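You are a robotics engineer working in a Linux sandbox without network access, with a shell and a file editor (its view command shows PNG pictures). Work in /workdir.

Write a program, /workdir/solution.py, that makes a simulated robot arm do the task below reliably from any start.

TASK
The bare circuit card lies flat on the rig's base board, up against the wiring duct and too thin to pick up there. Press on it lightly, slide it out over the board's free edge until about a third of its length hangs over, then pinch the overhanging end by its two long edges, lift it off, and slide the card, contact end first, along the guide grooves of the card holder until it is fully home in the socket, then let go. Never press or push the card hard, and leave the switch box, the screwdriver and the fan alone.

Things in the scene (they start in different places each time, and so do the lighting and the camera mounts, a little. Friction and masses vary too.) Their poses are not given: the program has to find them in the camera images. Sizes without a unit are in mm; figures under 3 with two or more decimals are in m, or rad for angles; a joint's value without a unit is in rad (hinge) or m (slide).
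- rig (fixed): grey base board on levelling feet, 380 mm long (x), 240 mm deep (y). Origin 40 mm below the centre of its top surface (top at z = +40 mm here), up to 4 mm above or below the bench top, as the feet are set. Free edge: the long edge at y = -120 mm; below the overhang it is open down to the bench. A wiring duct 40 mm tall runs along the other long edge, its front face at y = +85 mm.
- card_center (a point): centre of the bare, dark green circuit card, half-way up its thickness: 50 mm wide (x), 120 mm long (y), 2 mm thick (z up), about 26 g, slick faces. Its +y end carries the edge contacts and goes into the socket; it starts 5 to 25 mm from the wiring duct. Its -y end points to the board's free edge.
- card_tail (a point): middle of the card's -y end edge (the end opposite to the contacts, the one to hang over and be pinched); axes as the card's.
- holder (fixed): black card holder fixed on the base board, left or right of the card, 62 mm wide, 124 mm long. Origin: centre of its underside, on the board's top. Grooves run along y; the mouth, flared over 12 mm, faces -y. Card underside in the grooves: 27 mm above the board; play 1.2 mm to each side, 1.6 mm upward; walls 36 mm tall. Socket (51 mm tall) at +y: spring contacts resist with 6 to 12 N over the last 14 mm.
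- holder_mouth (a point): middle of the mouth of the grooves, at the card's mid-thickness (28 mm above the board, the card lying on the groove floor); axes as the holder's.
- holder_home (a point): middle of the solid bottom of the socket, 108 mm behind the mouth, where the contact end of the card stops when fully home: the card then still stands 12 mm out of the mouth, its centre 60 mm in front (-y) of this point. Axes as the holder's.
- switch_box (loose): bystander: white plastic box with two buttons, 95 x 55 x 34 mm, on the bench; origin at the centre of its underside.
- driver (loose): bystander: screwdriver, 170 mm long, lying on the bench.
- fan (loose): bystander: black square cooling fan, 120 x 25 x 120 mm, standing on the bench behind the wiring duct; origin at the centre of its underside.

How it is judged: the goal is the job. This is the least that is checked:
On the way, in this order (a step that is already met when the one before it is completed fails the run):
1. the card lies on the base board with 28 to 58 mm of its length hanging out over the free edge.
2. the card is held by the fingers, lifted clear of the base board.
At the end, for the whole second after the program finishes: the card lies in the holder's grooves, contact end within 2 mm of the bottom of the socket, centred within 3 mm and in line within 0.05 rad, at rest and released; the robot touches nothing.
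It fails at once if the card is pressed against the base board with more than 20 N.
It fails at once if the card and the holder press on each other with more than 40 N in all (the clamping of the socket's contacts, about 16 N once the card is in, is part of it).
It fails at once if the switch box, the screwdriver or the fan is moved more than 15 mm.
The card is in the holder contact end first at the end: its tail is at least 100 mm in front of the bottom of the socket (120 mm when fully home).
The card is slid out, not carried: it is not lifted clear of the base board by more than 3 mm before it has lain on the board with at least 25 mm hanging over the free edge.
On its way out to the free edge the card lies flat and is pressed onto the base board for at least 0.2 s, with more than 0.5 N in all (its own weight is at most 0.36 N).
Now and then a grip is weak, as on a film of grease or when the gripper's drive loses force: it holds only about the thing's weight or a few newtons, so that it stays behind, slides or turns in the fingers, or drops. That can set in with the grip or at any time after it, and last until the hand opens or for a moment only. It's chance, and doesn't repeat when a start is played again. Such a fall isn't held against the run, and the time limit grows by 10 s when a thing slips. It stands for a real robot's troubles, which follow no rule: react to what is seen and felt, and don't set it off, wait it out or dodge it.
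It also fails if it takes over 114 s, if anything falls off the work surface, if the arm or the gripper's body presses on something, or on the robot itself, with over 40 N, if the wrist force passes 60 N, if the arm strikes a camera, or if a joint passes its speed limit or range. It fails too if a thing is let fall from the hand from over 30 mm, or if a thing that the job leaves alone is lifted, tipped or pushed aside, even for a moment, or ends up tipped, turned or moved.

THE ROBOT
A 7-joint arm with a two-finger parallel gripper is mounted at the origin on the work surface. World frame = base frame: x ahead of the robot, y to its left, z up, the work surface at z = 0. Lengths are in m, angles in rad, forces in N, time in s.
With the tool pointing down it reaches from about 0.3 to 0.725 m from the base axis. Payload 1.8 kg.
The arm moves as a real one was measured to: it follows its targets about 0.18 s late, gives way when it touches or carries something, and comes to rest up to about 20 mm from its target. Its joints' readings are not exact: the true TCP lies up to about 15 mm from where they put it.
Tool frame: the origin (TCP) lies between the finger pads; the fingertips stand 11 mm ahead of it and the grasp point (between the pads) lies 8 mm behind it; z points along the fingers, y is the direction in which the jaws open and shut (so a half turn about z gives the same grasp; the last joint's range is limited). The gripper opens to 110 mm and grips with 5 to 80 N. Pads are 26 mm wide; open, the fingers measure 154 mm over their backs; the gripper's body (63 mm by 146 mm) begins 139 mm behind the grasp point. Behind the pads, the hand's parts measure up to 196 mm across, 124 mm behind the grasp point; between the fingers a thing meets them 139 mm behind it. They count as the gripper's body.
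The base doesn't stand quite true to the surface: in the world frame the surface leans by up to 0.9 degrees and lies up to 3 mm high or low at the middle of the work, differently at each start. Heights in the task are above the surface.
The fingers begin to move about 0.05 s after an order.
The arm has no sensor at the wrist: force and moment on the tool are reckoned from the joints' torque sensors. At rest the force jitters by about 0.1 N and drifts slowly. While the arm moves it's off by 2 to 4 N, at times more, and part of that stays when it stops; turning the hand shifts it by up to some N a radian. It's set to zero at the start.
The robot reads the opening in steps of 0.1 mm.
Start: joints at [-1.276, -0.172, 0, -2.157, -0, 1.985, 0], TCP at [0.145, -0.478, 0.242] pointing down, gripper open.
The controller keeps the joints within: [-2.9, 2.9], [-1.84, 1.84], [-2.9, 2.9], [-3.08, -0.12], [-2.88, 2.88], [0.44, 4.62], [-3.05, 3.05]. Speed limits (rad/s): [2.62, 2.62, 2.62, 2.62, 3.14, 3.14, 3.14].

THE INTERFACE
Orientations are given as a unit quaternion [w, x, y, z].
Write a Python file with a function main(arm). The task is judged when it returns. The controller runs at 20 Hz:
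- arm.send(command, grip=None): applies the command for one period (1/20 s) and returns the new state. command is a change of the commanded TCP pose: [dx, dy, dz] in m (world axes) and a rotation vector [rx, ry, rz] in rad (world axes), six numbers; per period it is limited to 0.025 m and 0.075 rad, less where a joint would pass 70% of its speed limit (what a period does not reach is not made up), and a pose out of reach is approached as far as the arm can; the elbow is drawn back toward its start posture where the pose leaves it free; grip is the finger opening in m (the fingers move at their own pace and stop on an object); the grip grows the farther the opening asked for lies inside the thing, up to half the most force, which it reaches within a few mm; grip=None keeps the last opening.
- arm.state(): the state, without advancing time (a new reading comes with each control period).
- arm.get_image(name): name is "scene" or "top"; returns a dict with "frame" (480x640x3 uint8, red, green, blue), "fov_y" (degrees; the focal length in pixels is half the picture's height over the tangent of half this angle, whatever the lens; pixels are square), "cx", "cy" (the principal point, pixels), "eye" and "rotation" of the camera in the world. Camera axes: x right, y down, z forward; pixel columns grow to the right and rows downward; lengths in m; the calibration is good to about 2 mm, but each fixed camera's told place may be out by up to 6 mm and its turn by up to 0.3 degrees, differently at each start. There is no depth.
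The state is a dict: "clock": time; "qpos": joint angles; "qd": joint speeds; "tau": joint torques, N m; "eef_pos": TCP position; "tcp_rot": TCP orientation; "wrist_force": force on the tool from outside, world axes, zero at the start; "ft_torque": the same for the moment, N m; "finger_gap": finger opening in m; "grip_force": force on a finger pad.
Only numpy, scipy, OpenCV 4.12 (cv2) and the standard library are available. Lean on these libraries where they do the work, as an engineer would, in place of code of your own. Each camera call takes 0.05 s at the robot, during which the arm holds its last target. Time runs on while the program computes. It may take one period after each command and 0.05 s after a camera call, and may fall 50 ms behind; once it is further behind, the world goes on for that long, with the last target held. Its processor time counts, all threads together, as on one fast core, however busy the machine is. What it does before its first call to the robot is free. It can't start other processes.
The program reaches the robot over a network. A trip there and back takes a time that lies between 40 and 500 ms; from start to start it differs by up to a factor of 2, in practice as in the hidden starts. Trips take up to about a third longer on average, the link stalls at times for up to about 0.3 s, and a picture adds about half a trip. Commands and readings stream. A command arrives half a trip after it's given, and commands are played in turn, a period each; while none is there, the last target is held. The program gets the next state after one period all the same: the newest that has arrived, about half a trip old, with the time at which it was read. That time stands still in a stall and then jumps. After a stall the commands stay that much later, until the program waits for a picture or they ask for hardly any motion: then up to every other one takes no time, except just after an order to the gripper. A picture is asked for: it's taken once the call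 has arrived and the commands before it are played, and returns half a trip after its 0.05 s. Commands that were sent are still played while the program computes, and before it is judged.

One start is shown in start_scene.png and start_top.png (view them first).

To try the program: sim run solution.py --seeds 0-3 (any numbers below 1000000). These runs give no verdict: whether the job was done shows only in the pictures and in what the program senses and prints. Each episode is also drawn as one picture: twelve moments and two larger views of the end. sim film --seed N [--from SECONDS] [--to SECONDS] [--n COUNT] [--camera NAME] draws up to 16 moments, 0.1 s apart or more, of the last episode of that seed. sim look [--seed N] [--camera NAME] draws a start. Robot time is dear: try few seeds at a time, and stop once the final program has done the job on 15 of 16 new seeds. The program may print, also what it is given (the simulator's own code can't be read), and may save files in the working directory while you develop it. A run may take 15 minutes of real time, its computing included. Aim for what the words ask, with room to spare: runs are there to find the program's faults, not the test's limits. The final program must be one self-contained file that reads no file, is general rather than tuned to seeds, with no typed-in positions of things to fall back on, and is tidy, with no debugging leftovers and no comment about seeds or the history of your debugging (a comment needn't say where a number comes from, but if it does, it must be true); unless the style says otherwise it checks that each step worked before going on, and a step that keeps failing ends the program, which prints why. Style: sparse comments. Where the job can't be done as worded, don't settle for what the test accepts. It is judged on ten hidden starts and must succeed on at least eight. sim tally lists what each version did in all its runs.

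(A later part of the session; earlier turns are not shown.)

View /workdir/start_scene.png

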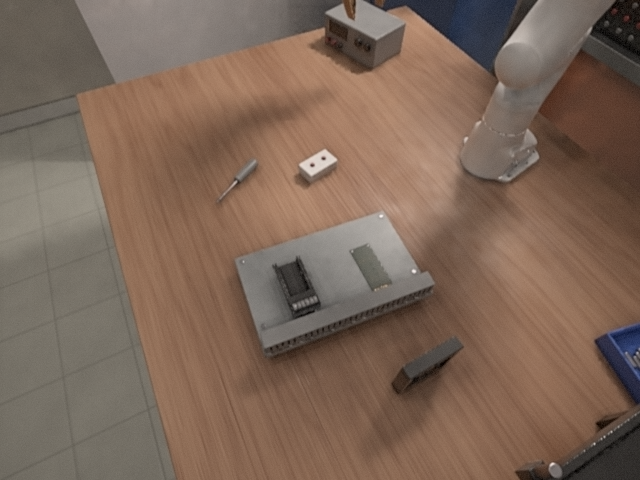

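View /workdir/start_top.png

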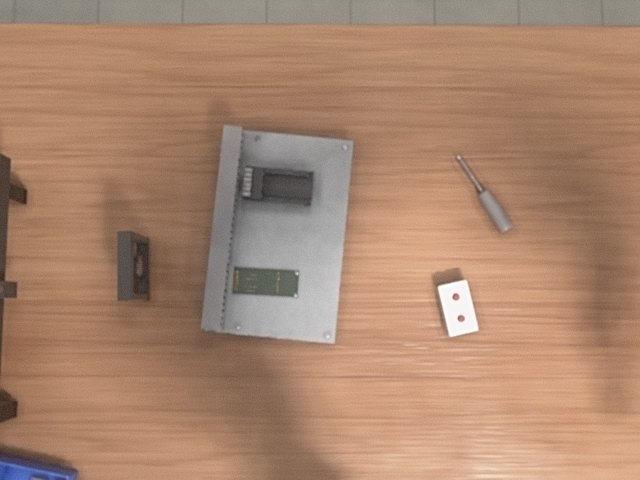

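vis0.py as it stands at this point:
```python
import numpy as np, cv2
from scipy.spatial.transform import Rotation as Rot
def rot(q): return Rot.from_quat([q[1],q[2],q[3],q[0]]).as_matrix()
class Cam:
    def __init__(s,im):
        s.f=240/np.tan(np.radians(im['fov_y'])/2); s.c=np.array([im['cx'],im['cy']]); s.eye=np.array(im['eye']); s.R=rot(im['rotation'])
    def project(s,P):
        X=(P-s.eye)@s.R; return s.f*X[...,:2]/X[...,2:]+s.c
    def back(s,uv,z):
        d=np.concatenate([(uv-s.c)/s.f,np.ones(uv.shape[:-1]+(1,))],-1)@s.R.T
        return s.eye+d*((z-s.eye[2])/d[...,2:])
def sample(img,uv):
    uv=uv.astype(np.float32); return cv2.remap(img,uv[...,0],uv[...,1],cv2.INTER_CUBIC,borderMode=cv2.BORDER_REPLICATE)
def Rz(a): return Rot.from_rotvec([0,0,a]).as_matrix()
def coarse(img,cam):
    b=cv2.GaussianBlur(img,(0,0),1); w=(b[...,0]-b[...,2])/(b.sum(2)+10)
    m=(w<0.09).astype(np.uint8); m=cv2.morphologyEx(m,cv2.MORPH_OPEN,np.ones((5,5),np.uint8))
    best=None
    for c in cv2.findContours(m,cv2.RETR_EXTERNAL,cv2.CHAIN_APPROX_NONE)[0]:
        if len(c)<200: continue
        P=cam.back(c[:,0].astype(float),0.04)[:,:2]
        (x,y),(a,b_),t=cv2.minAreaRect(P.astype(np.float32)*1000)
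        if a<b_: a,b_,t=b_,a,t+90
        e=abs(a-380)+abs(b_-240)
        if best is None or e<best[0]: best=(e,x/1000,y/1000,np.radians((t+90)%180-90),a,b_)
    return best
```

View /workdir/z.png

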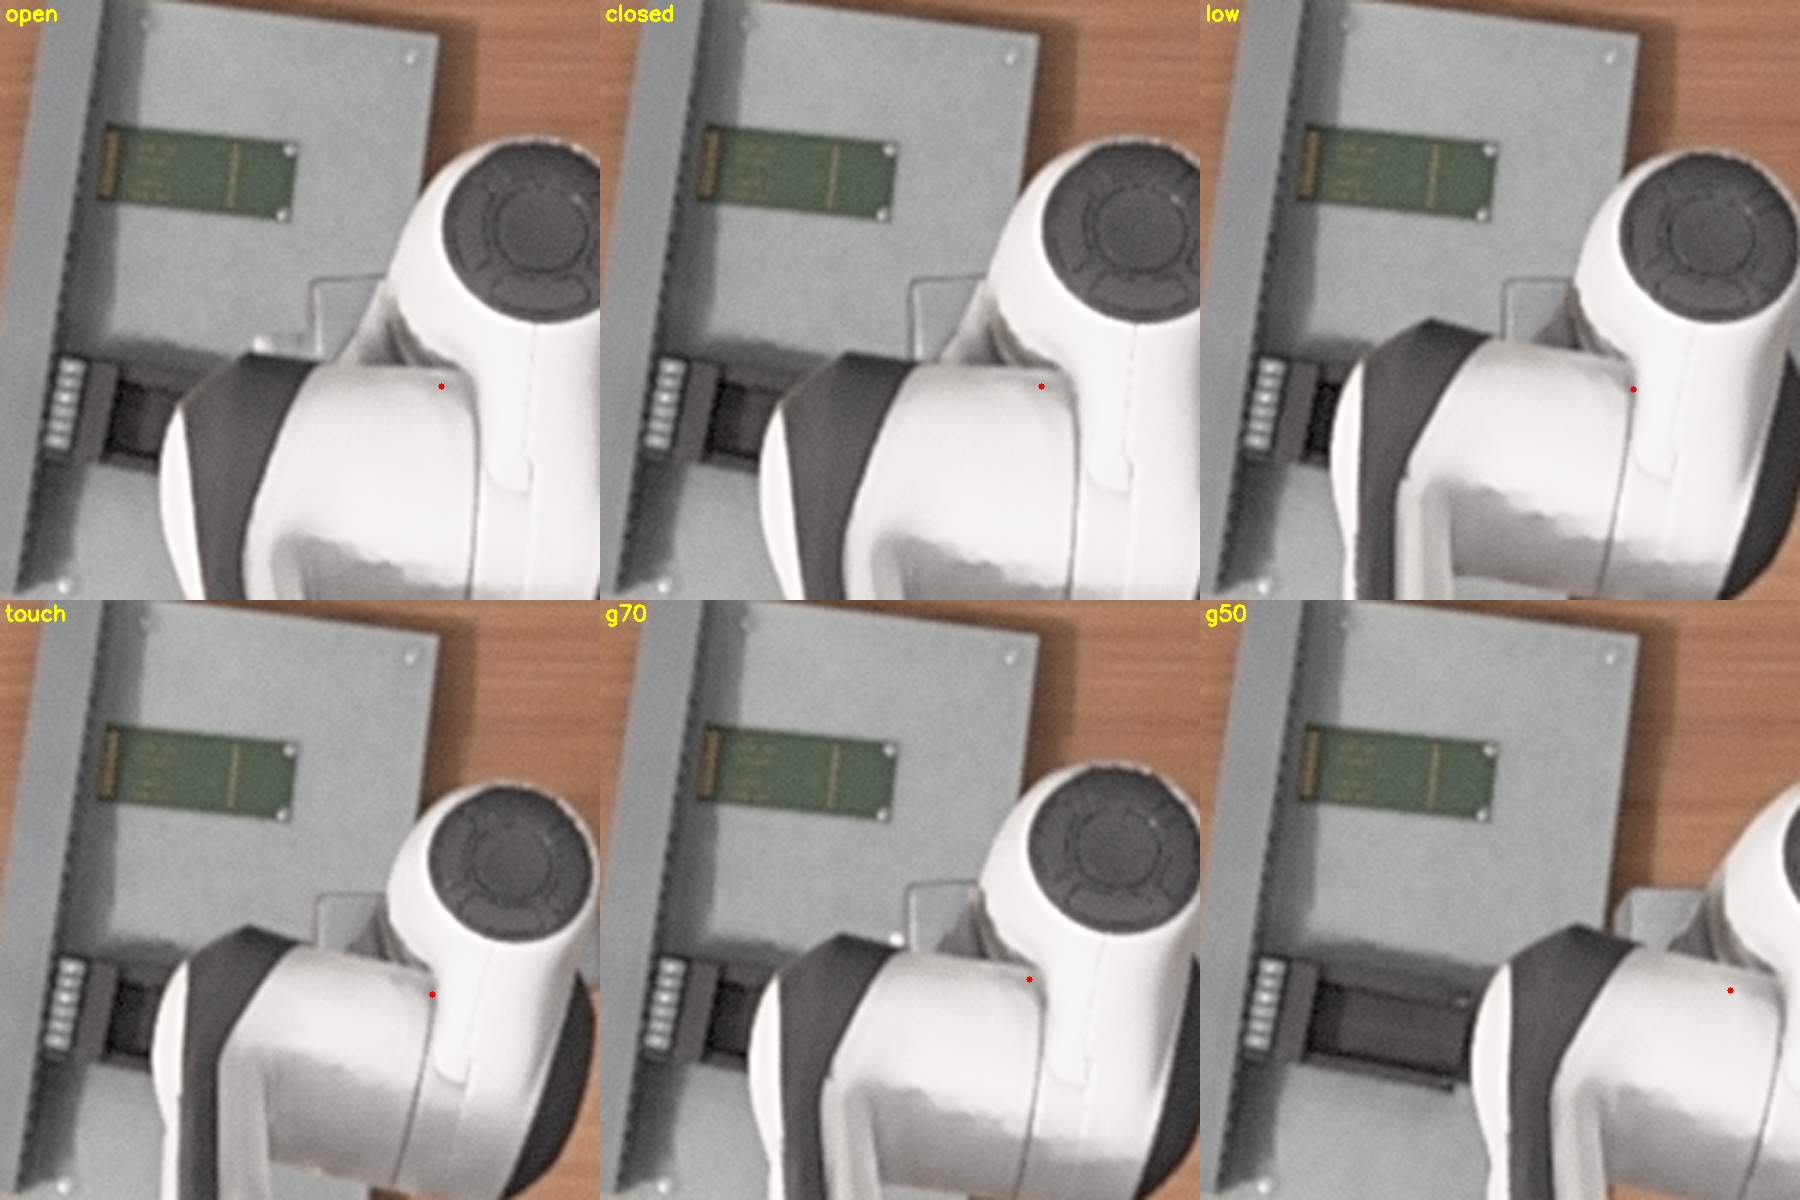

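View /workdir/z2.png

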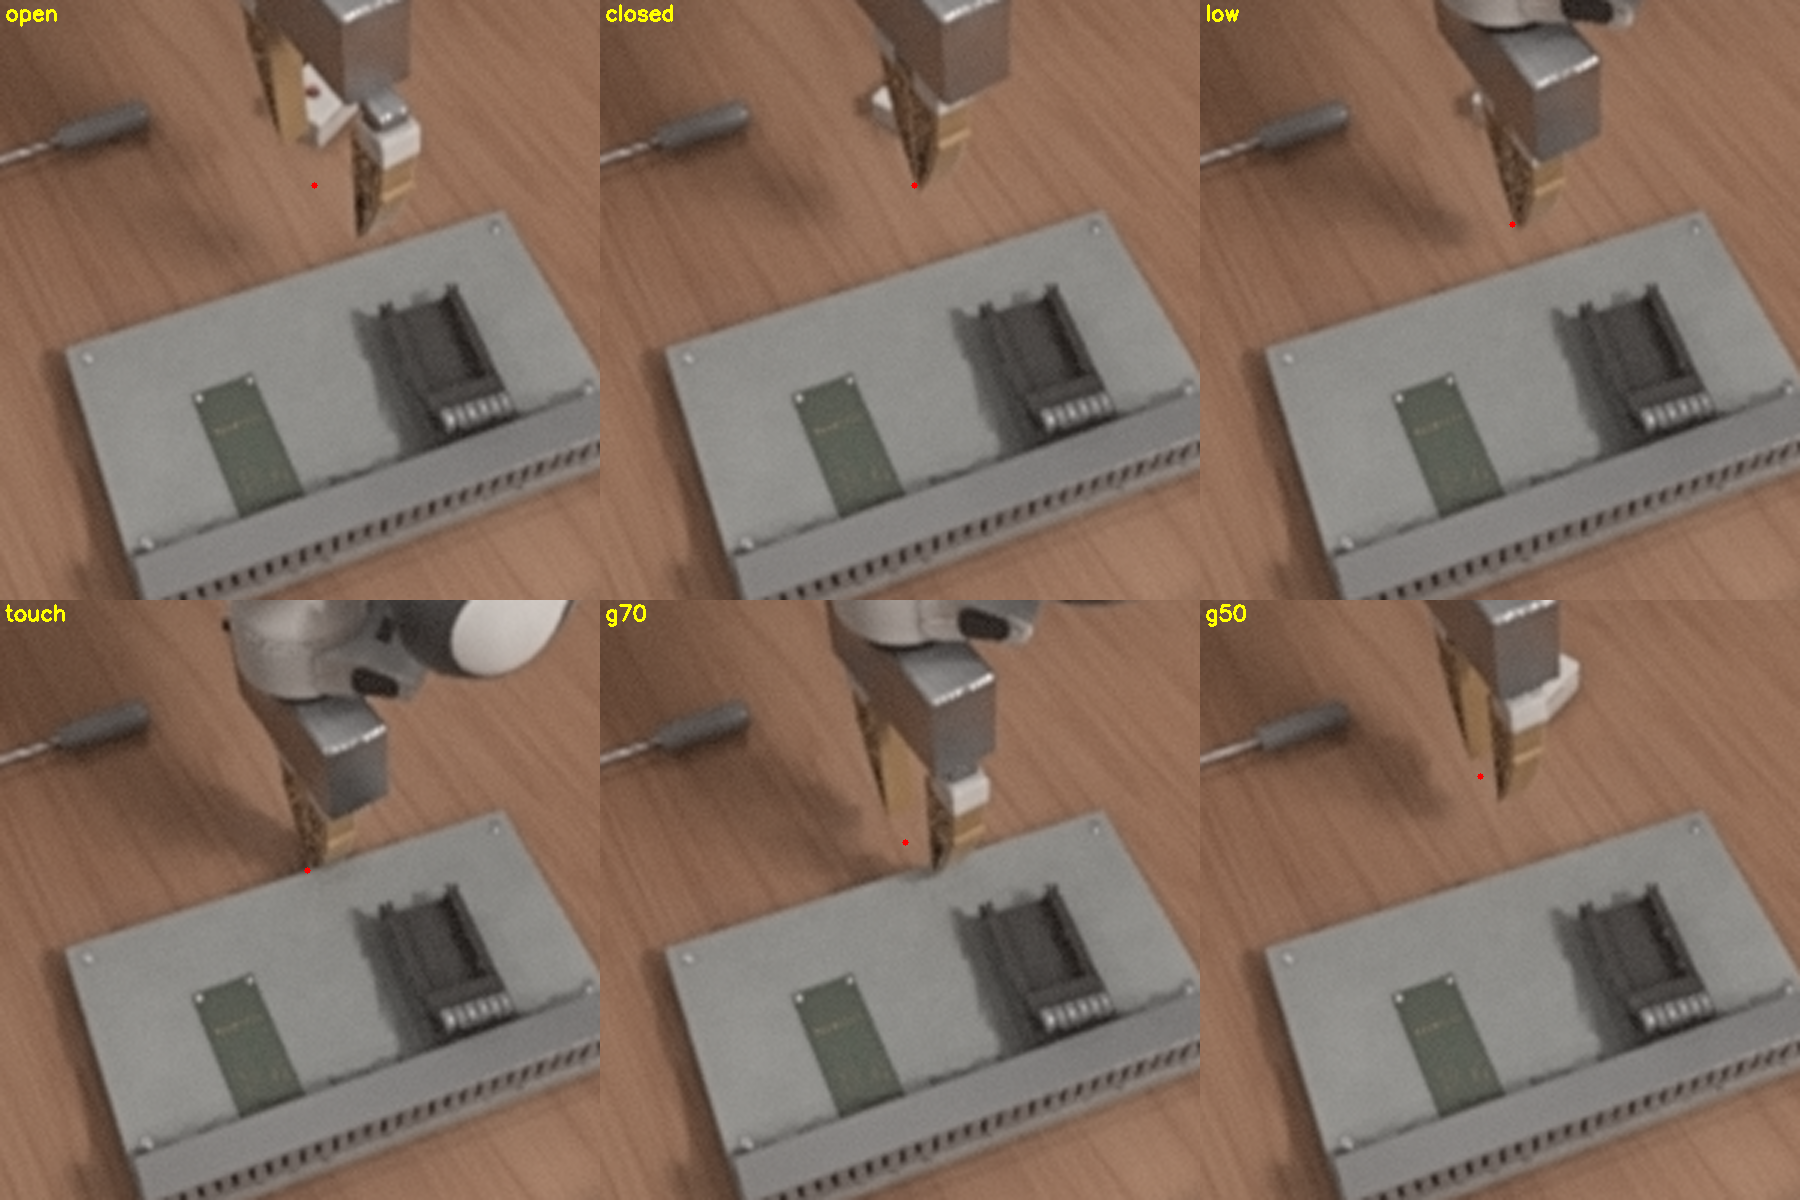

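```bash
cd /workdir; cat > kin.py <<'E'
import numpy as np
DH=[(0,.333,0),(0,0,-1),(0,.316,1),(.0825,0,1),(-.0825,.384,-1),(0,0,1),(.088,0,1)]
def chain(q):
    T=np.eye(4); o=[]
    for (a,d,k),t in zip(DH,q):
        ca,sa=(1,0) if k==0 else (0,k); c,s=np.cos(t),np.sin(t)
        T=T@np.array([[c,-s,0,a],[s*ca,c*ca,-sa,-d*sa],[s*sa,c*sa,ca,d*ca],[0,0,0,1]]); o.append(T)
    return np.array(o)
def jac(q,p):
    T=chain(q); z=T[:,:3,2]; return np.vstack([np.cross(z,p-T[:,:3,3]).T,z.T])
E
cat > v5.py <<'E'
import pickle
from vis0 import *
from kin import *
L,I,o,Rr=pickle.load(open('d/ex1.pkl','rb'))
np.set_printoptions(precision=4,suppress=True,linewidth=200)
for i in (0,50,300,700):
    s=L[i][3]; T=chain(s['qpos'])[-1]; print(s['qpos'],T[:3,:3].T@(s['eef_pos']-T[:3,3]),Rot.from_matrix(T[:3,:3].T@rot(s['tcp_rot'])).as_rotvec())
s=L[119][3];Ji=np.linalg.pinv(jac(s['qpos'],s['eef_pos']))
np.set_printoptions(precision=1)
for i in range(119,620,8):
    dc=Ji@np.r_[L[i-3][1]-L[119][1],Rot.from_matrix(L[i-3][2]@L[119][2].T).as_rotvec()]
    dq=L[i][3]['qpos']-s['qpos']
    print(i,L[i][0],dq*1e3,(dc-dq)*1e3)
E
python3 v5.py
```

```text
[-1.276  -0.1727 -0.     -2.1615 -0.      1.9851 -0.    ] [-0.     -0.      0.3373] [ 0.  0. -0.]
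[-0.9198 -0.321   0.6235 -2.4493  0.1959  2.1687  2.1837] [-0.      0.      0.3373] [-0. -0. -0.]
[ 0.859   0.0975 -0.8734 -2.1671  0.0931  2.2182  3.0366] [0.     0.     0.3373] [-0.  0.  0.]
[ 0.5795  0.2041 -0.6159 -2.2287  0.1775  2.38    2.9394] [-0.      0.      0.3373] [-0.  0.  0.]
119 close [0. 0. 0. 0. 0. 0. 0.] [0. 0. 0. 0. 0. 0. 0.]
127 ramp0 [-0.   0.1 -0.   0.4  0.5  0.  -0. ] [-1.   7.7 -0.2  8.4  4.1 -2.  -3.8]
135 ramp0 [-0.   8.6 -0.9 10.5  6.3  0.  -0. ] [ -2.5  11.8   0.3  12.5   5.7  -5.3 -10. ]
143 ramp0 [ 0.  21.9 -1.7 24.1 12.9 -0.   0. ] [ -4.   11.1   0.7  13.    6.5  -8.5 -16.2]
151 ramp0 [-0.  34.2 -2.6 37.2 19.2  0.  -0. ] [ -5.6  11.4   1.3  14.    7.6 -11.7 -22.3]
159 ramp0 [-0.  46.3 -3.5 50.1 25.3  0.  -0. ] [ -7.1  11.9   1.8  15.2   8.9 -14.9 -28.4]
167 ramp0 [ 0.  58.3 -4.4 62.9 31.2 -0.  -0. ] [ -7.7   4.6   2.5   7.7   5.8 -16.1 -30.8]
175 ramp0 [ 0.  61.3 -4.6 65.7 31.8  0.  -0. ] [ -7.1  -3.1   2.8  -0.4   2.4 -14.9 -28.4]
183 ramp0 [-0.  61.3 -5.6 65.7 31.8  0.   0. ] [ -5.6 -15.7   4.2 -14.6  -5.  -11.7 -22.3]
191 ramp0 [  7.8  61.3 -13.2  65.7  31.8   0.    0. ] [-11.8 -28.3  12.2 -28.7 -12.4  -8.5 -16.2]
199 ramp0 [ 22.   61.3 -26.4  64.1  31.8  -0.4   0. ] [-24.5 -40.8  25.8 -41.2 -19.8  -4.8 -10. ]
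207 ramp0 [ 41.7  61.3 -45.2  58.1  31.8  -0.4  -0. ] [-42.7 -53.4  44.9 -49.3 -27.2  -1.6  -3.8]
215 ramp0 [ 75.5  55.1 -77.6  47.9  31.8  -0.4  -0. ] [-75.5 -55.1  77.6 -47.9 -31.8   0.4   0. ]
223 ramp1 [ 89.5  49.5 -91.5  41.7  31.8  -0.5   0. ] [-89.  -49.3  91.9 -41.5 -31.7   0.4   0.9]
231 ramp1 [ 112.5   49.5 -112.    41.3   31.8   -0.4    0. ] [-108.2  -47.9  116.   -39.4  -30.9    0.1    7.7]
239 ramp1 [ 176.    49.5 -168.4   39.7   31.8   -0.4    0. ] [-167.9  -46.5  175.9  -36.2  -30.1   -0.2   14.6]
247 ramp1 [ 245.7   49.5 -231.8   37.6   32.4   -0.4   -0. ] [-233.8  -45.2  242.8  -32.5  -29.8   -0.5   21.5]
255 ramp1 [ 306.6   49.5 -286.6   35.6   40.4   -0.5   -0. ] [-290.9  -43.8  301.2  -28.8  -37.    -0.8   28.3]
263 ramp1 [ 362.9   49.5 -336.6   33.7   49.4   -0.4    0. ] [-343.9  -42.6  354.3  -25.5  -45.4   -1.    34.3]
271 ramp1 [ 389.9   49.5 -360.1   32.8   53.8   -0.4    0. ] [-370.8  -42.6  377.7  -24.6  -49.7   -1.1   34.3]
279 ramp1 [ 390.    49.5 -362.    32.5   53.8   -0.4   -0. ] [-374.3  -43.8  376.6  -25.7  -50.4   -0.8   28.3]
287 ramp1 [ 390.    49.5 -367.9   31.3   53.8   -0.4   -0. ] [-378.1  -45.2  378.9  -26.2  -51.2   -0.5   21.5]
295 ramp1 [ 390.    49.5 -373.4   30.2   53.8   -0.4   -0. ] [-381.9  -46.6  380.9  -26.8  -52.1   -0.2   14.6]
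303 ramp1 [ 390.    49.5 -378.8   29.2   53.8   -0.4   -0. ] [-385.7  -47.9  382.8  -27.4  -52.9    0.1    7.7]
311 ramp1 [ 390.    49.5 -384.4   28.2   53.8   -0.4   -0. ] [-389.5  -49.3  384.9  -28.   -53.7    0.4    0.9]
319 ramp1 [ 390.    49.5 -389.2   27.3   53.8   -0.4   -0. ] [-390.   -49.5  389.2  -27.3  -53.8    0.4    0. ]
327 ramp2 [ 390.    49.5 -389.3   27.3   53.8   -0.4   -0. ] [-389.7  -53.4  389.2  -24.6  -56.3   -5.7    1.8]
335 ramp2 [ 390.    49.5 -391.5   27.3   53.8   -0.4   -0. ] [-389.3  -59.6  391.3  -20.2  -60.3  -15.4    4.7]
343 ramp2 [ 393.4   47.9 -397.    27.3   53.8   -0.7   -0. ] [-392.3  -64.2  396.6  -15.9  -64.2  -24.9    7.7]
351 ramp2 [ 406.9   39.  -410.    27.5   53.8   -6.9    0. ] [-405.4  -61.6  409.5  -11.7  -68.2  -28.5   10.6]
359 ramp2 [ 425.9   32.7 -429.    31.7   53.   -16.1   -0. ] [-424.   -61.4  428.4  -11.5  -71.4  -29.    13.5]
367 ramp2 [ 452.2   27.4 -455.4   36.4   48.9  -25.2   -0. ] [-450.1  -58.4  454.6  -14.6  -68.9  -23.6   14.6]
375 ramp2 [ 454.6   26.7 -458.1   36.6   48.7  -25.9    0. ] [-452.7  -55.5  457.4  -16.4  -67.1  -19.1   13.5]
383 ramp2 [ 454.7   26.7 -458.1   36.6   48.7  -25.9   -0. ] [-453.2  -49.3  457.5  -20.8  -63.1   -9.4   10.6]
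391 ramp2 [ 454.7   26.7 -458.1   36.6   48.7  -25.9    0. ] [-453.6  -43.   457.7  -25.2  -59.2    0.4    7.6]
399 ramp2 [ 454.7   26.7 -458.1   34.    48.7  -26.     0. ] [-454.   -36.8  457.8  -26.9  -55.2   10.1    4.7]
407 ramp2 [ 454.7   28.1 -458.1   28.7   48.7  -26.    -0. ] [-454.4  -32.   458.   -26.   -51.2   19.9    1.8]
415 ramp2 [ 454.7   35.4 -458.1   26.2   48.9  -26.     0. ] [-454.7  -35.4  458.1  -26.2  -48.9   26.    -0. ]
423 yaw [ 454.7   38.6 -458.1   25.8   49.9  -25.9   -0. ] [-454.7  -38.6  458.1  -25.8  -50.    25.9   -1.6]
431 yaw [ 454.7   38.6 -458.1   25.8   49.9  -25.9   -4.7] [-454.9  -38.5  458.5  -25.7  -50.3   25.8  -10. ]
439 yaw [ 454.7   38.6 -458.1   25.8   49.9  -25.9  -17.3] [-455.2  -38.4  458.9  -25.5  -50.5   25.6  -10.4]
447 yaw [ 454.6   38.6 -458.1   25.8   49.9  -26.   -29.3] [-455.4  -38.3  459.3  -25.3  -50.8   25.5  -11.4]
455 yaw [ 454.7   38.6 -458.1   25.8   49.9  -26.   -37.7] [-455.5  -38.2  459.4  -25.3  -50.9   25.4   -6.3]
463 yaw [ 454.7   38.6 -458.1   25.8   49.9  -25.9  -44.8] [-455.3  -38.3  459.   -25.5  -50.6   25.6   13.9]
471 yaw [ 454.7   38.6 -458.1   25.8   52.   -26.   -44.9] [-455.   -38.4  458.6  -25.6  -52.4   25.7   26.9]
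479 yaw [ 454.6   39.2 -459.5   25.8   55.   -26.   -44.8] [-454.7  -39.2  459.6  -25.7  -55.1   25.9   40. ]
487 down [ 454.9   40.1 -462.7   25.8   58.2  -26.   -44.8] [-455.4  -32.1  462.9  -31.4  -53.    38.5   41.1]
495 down [ 456.9   46.7 -465.7   22.6   69.8  -18.6  -44.8] [-459.8   -2.8  466.8  -53.4  -41.6   87.5   24.2]
503 down [ 456.9   93.8 -465.6   -0.   122.4   27.9  -53. ] [-461.8  -19.   467.4  -52.4  -74.5   89.3   17.9]
511 down [ 450.1  152.7 -453.5  -15.8  182.6   72.1  -89.3] [-455.2  -75.   455.3  -38.7 -132.7   49.8   52.8]
519 down [ 445.   165.4 -449.3  -16.6  191.5   78.7  -96.1] [-450.2  -87.7  451.1  -37.9 -141.6   43.2   59.7]
527 touch [ 444.4  165.3 -448.9  -16.6  192.7   78.9  -97. ] [-449.9  -83.8  450.8  -40.6 -140.3   49.1   58.8]
535 touch [ 439.4  170.3 -443.6  -18.4  202.9   84.4 -104.3] [-445.2  -82.5  445.7  -43.2 -146.5   53.3   63.1]
543 touch [ 431.3  180.2 -434.5  -20.5  212.7   92.5 -110.9] [-437.5  -86.2  436.7  -45.5 -152.4   55.    66.8]
551 touch [ 420.5  187.4 -423.1  -22.1  218.9   99.5 -115.2] [-427.2  -87.2  425.5  -48.2 -154.6   57.7   68.2]
559 touch [ 408.1  191.4 -409.9  -23.7  223.4  105.9 -118.2] [-415.1  -85.   412.4  -51.  -155.1   61.1   68.3]
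567 touch [ 390.1  198.  -390.8  -25.8  227.9  115.  -121.2] [-397.6  -85.4  393.4  -53.3 -155.6   61.8   68.4]
575 touch [ 370.4  203.5 -369.8  -27.6  231.2  124.  -123.4] [-378.3  -84.7  372.7  -55.8 -154.9   62.5   67.7]
583 touch [ 350.   208.6 -348.2  -29.4  233.6  132.9 -124.9] [-358.3  -83.6  351.1  -58.3 -153.3   63.3   66.3]
591 touch [ 328.5  213.7 -325.4  -31.2  235.5  142.1 -126.1] [-337.2  -82.4  328.5  -61.  -151.2   63.8   64.6]
599 touch [ 307.1  218.5 -302.7  -32.7  236.9  151.3 -127. ] [-316.2  -81.   305.9  -63.7 -148.7   64.5   62.5]
607 touch [ 285.1  223.5 -279.4  -34.3  238.1  160.6 -127.7] [-294.6  -79.8  282.8  -66.6 -145.8   64.9   60.3]
615 touch [ 262.2  228.7 -255.1  -35.7  238.9  170.4 -128.1] [-272.1  -78.8  258.7  -69.5 -142.7   64.9   57.8]
```

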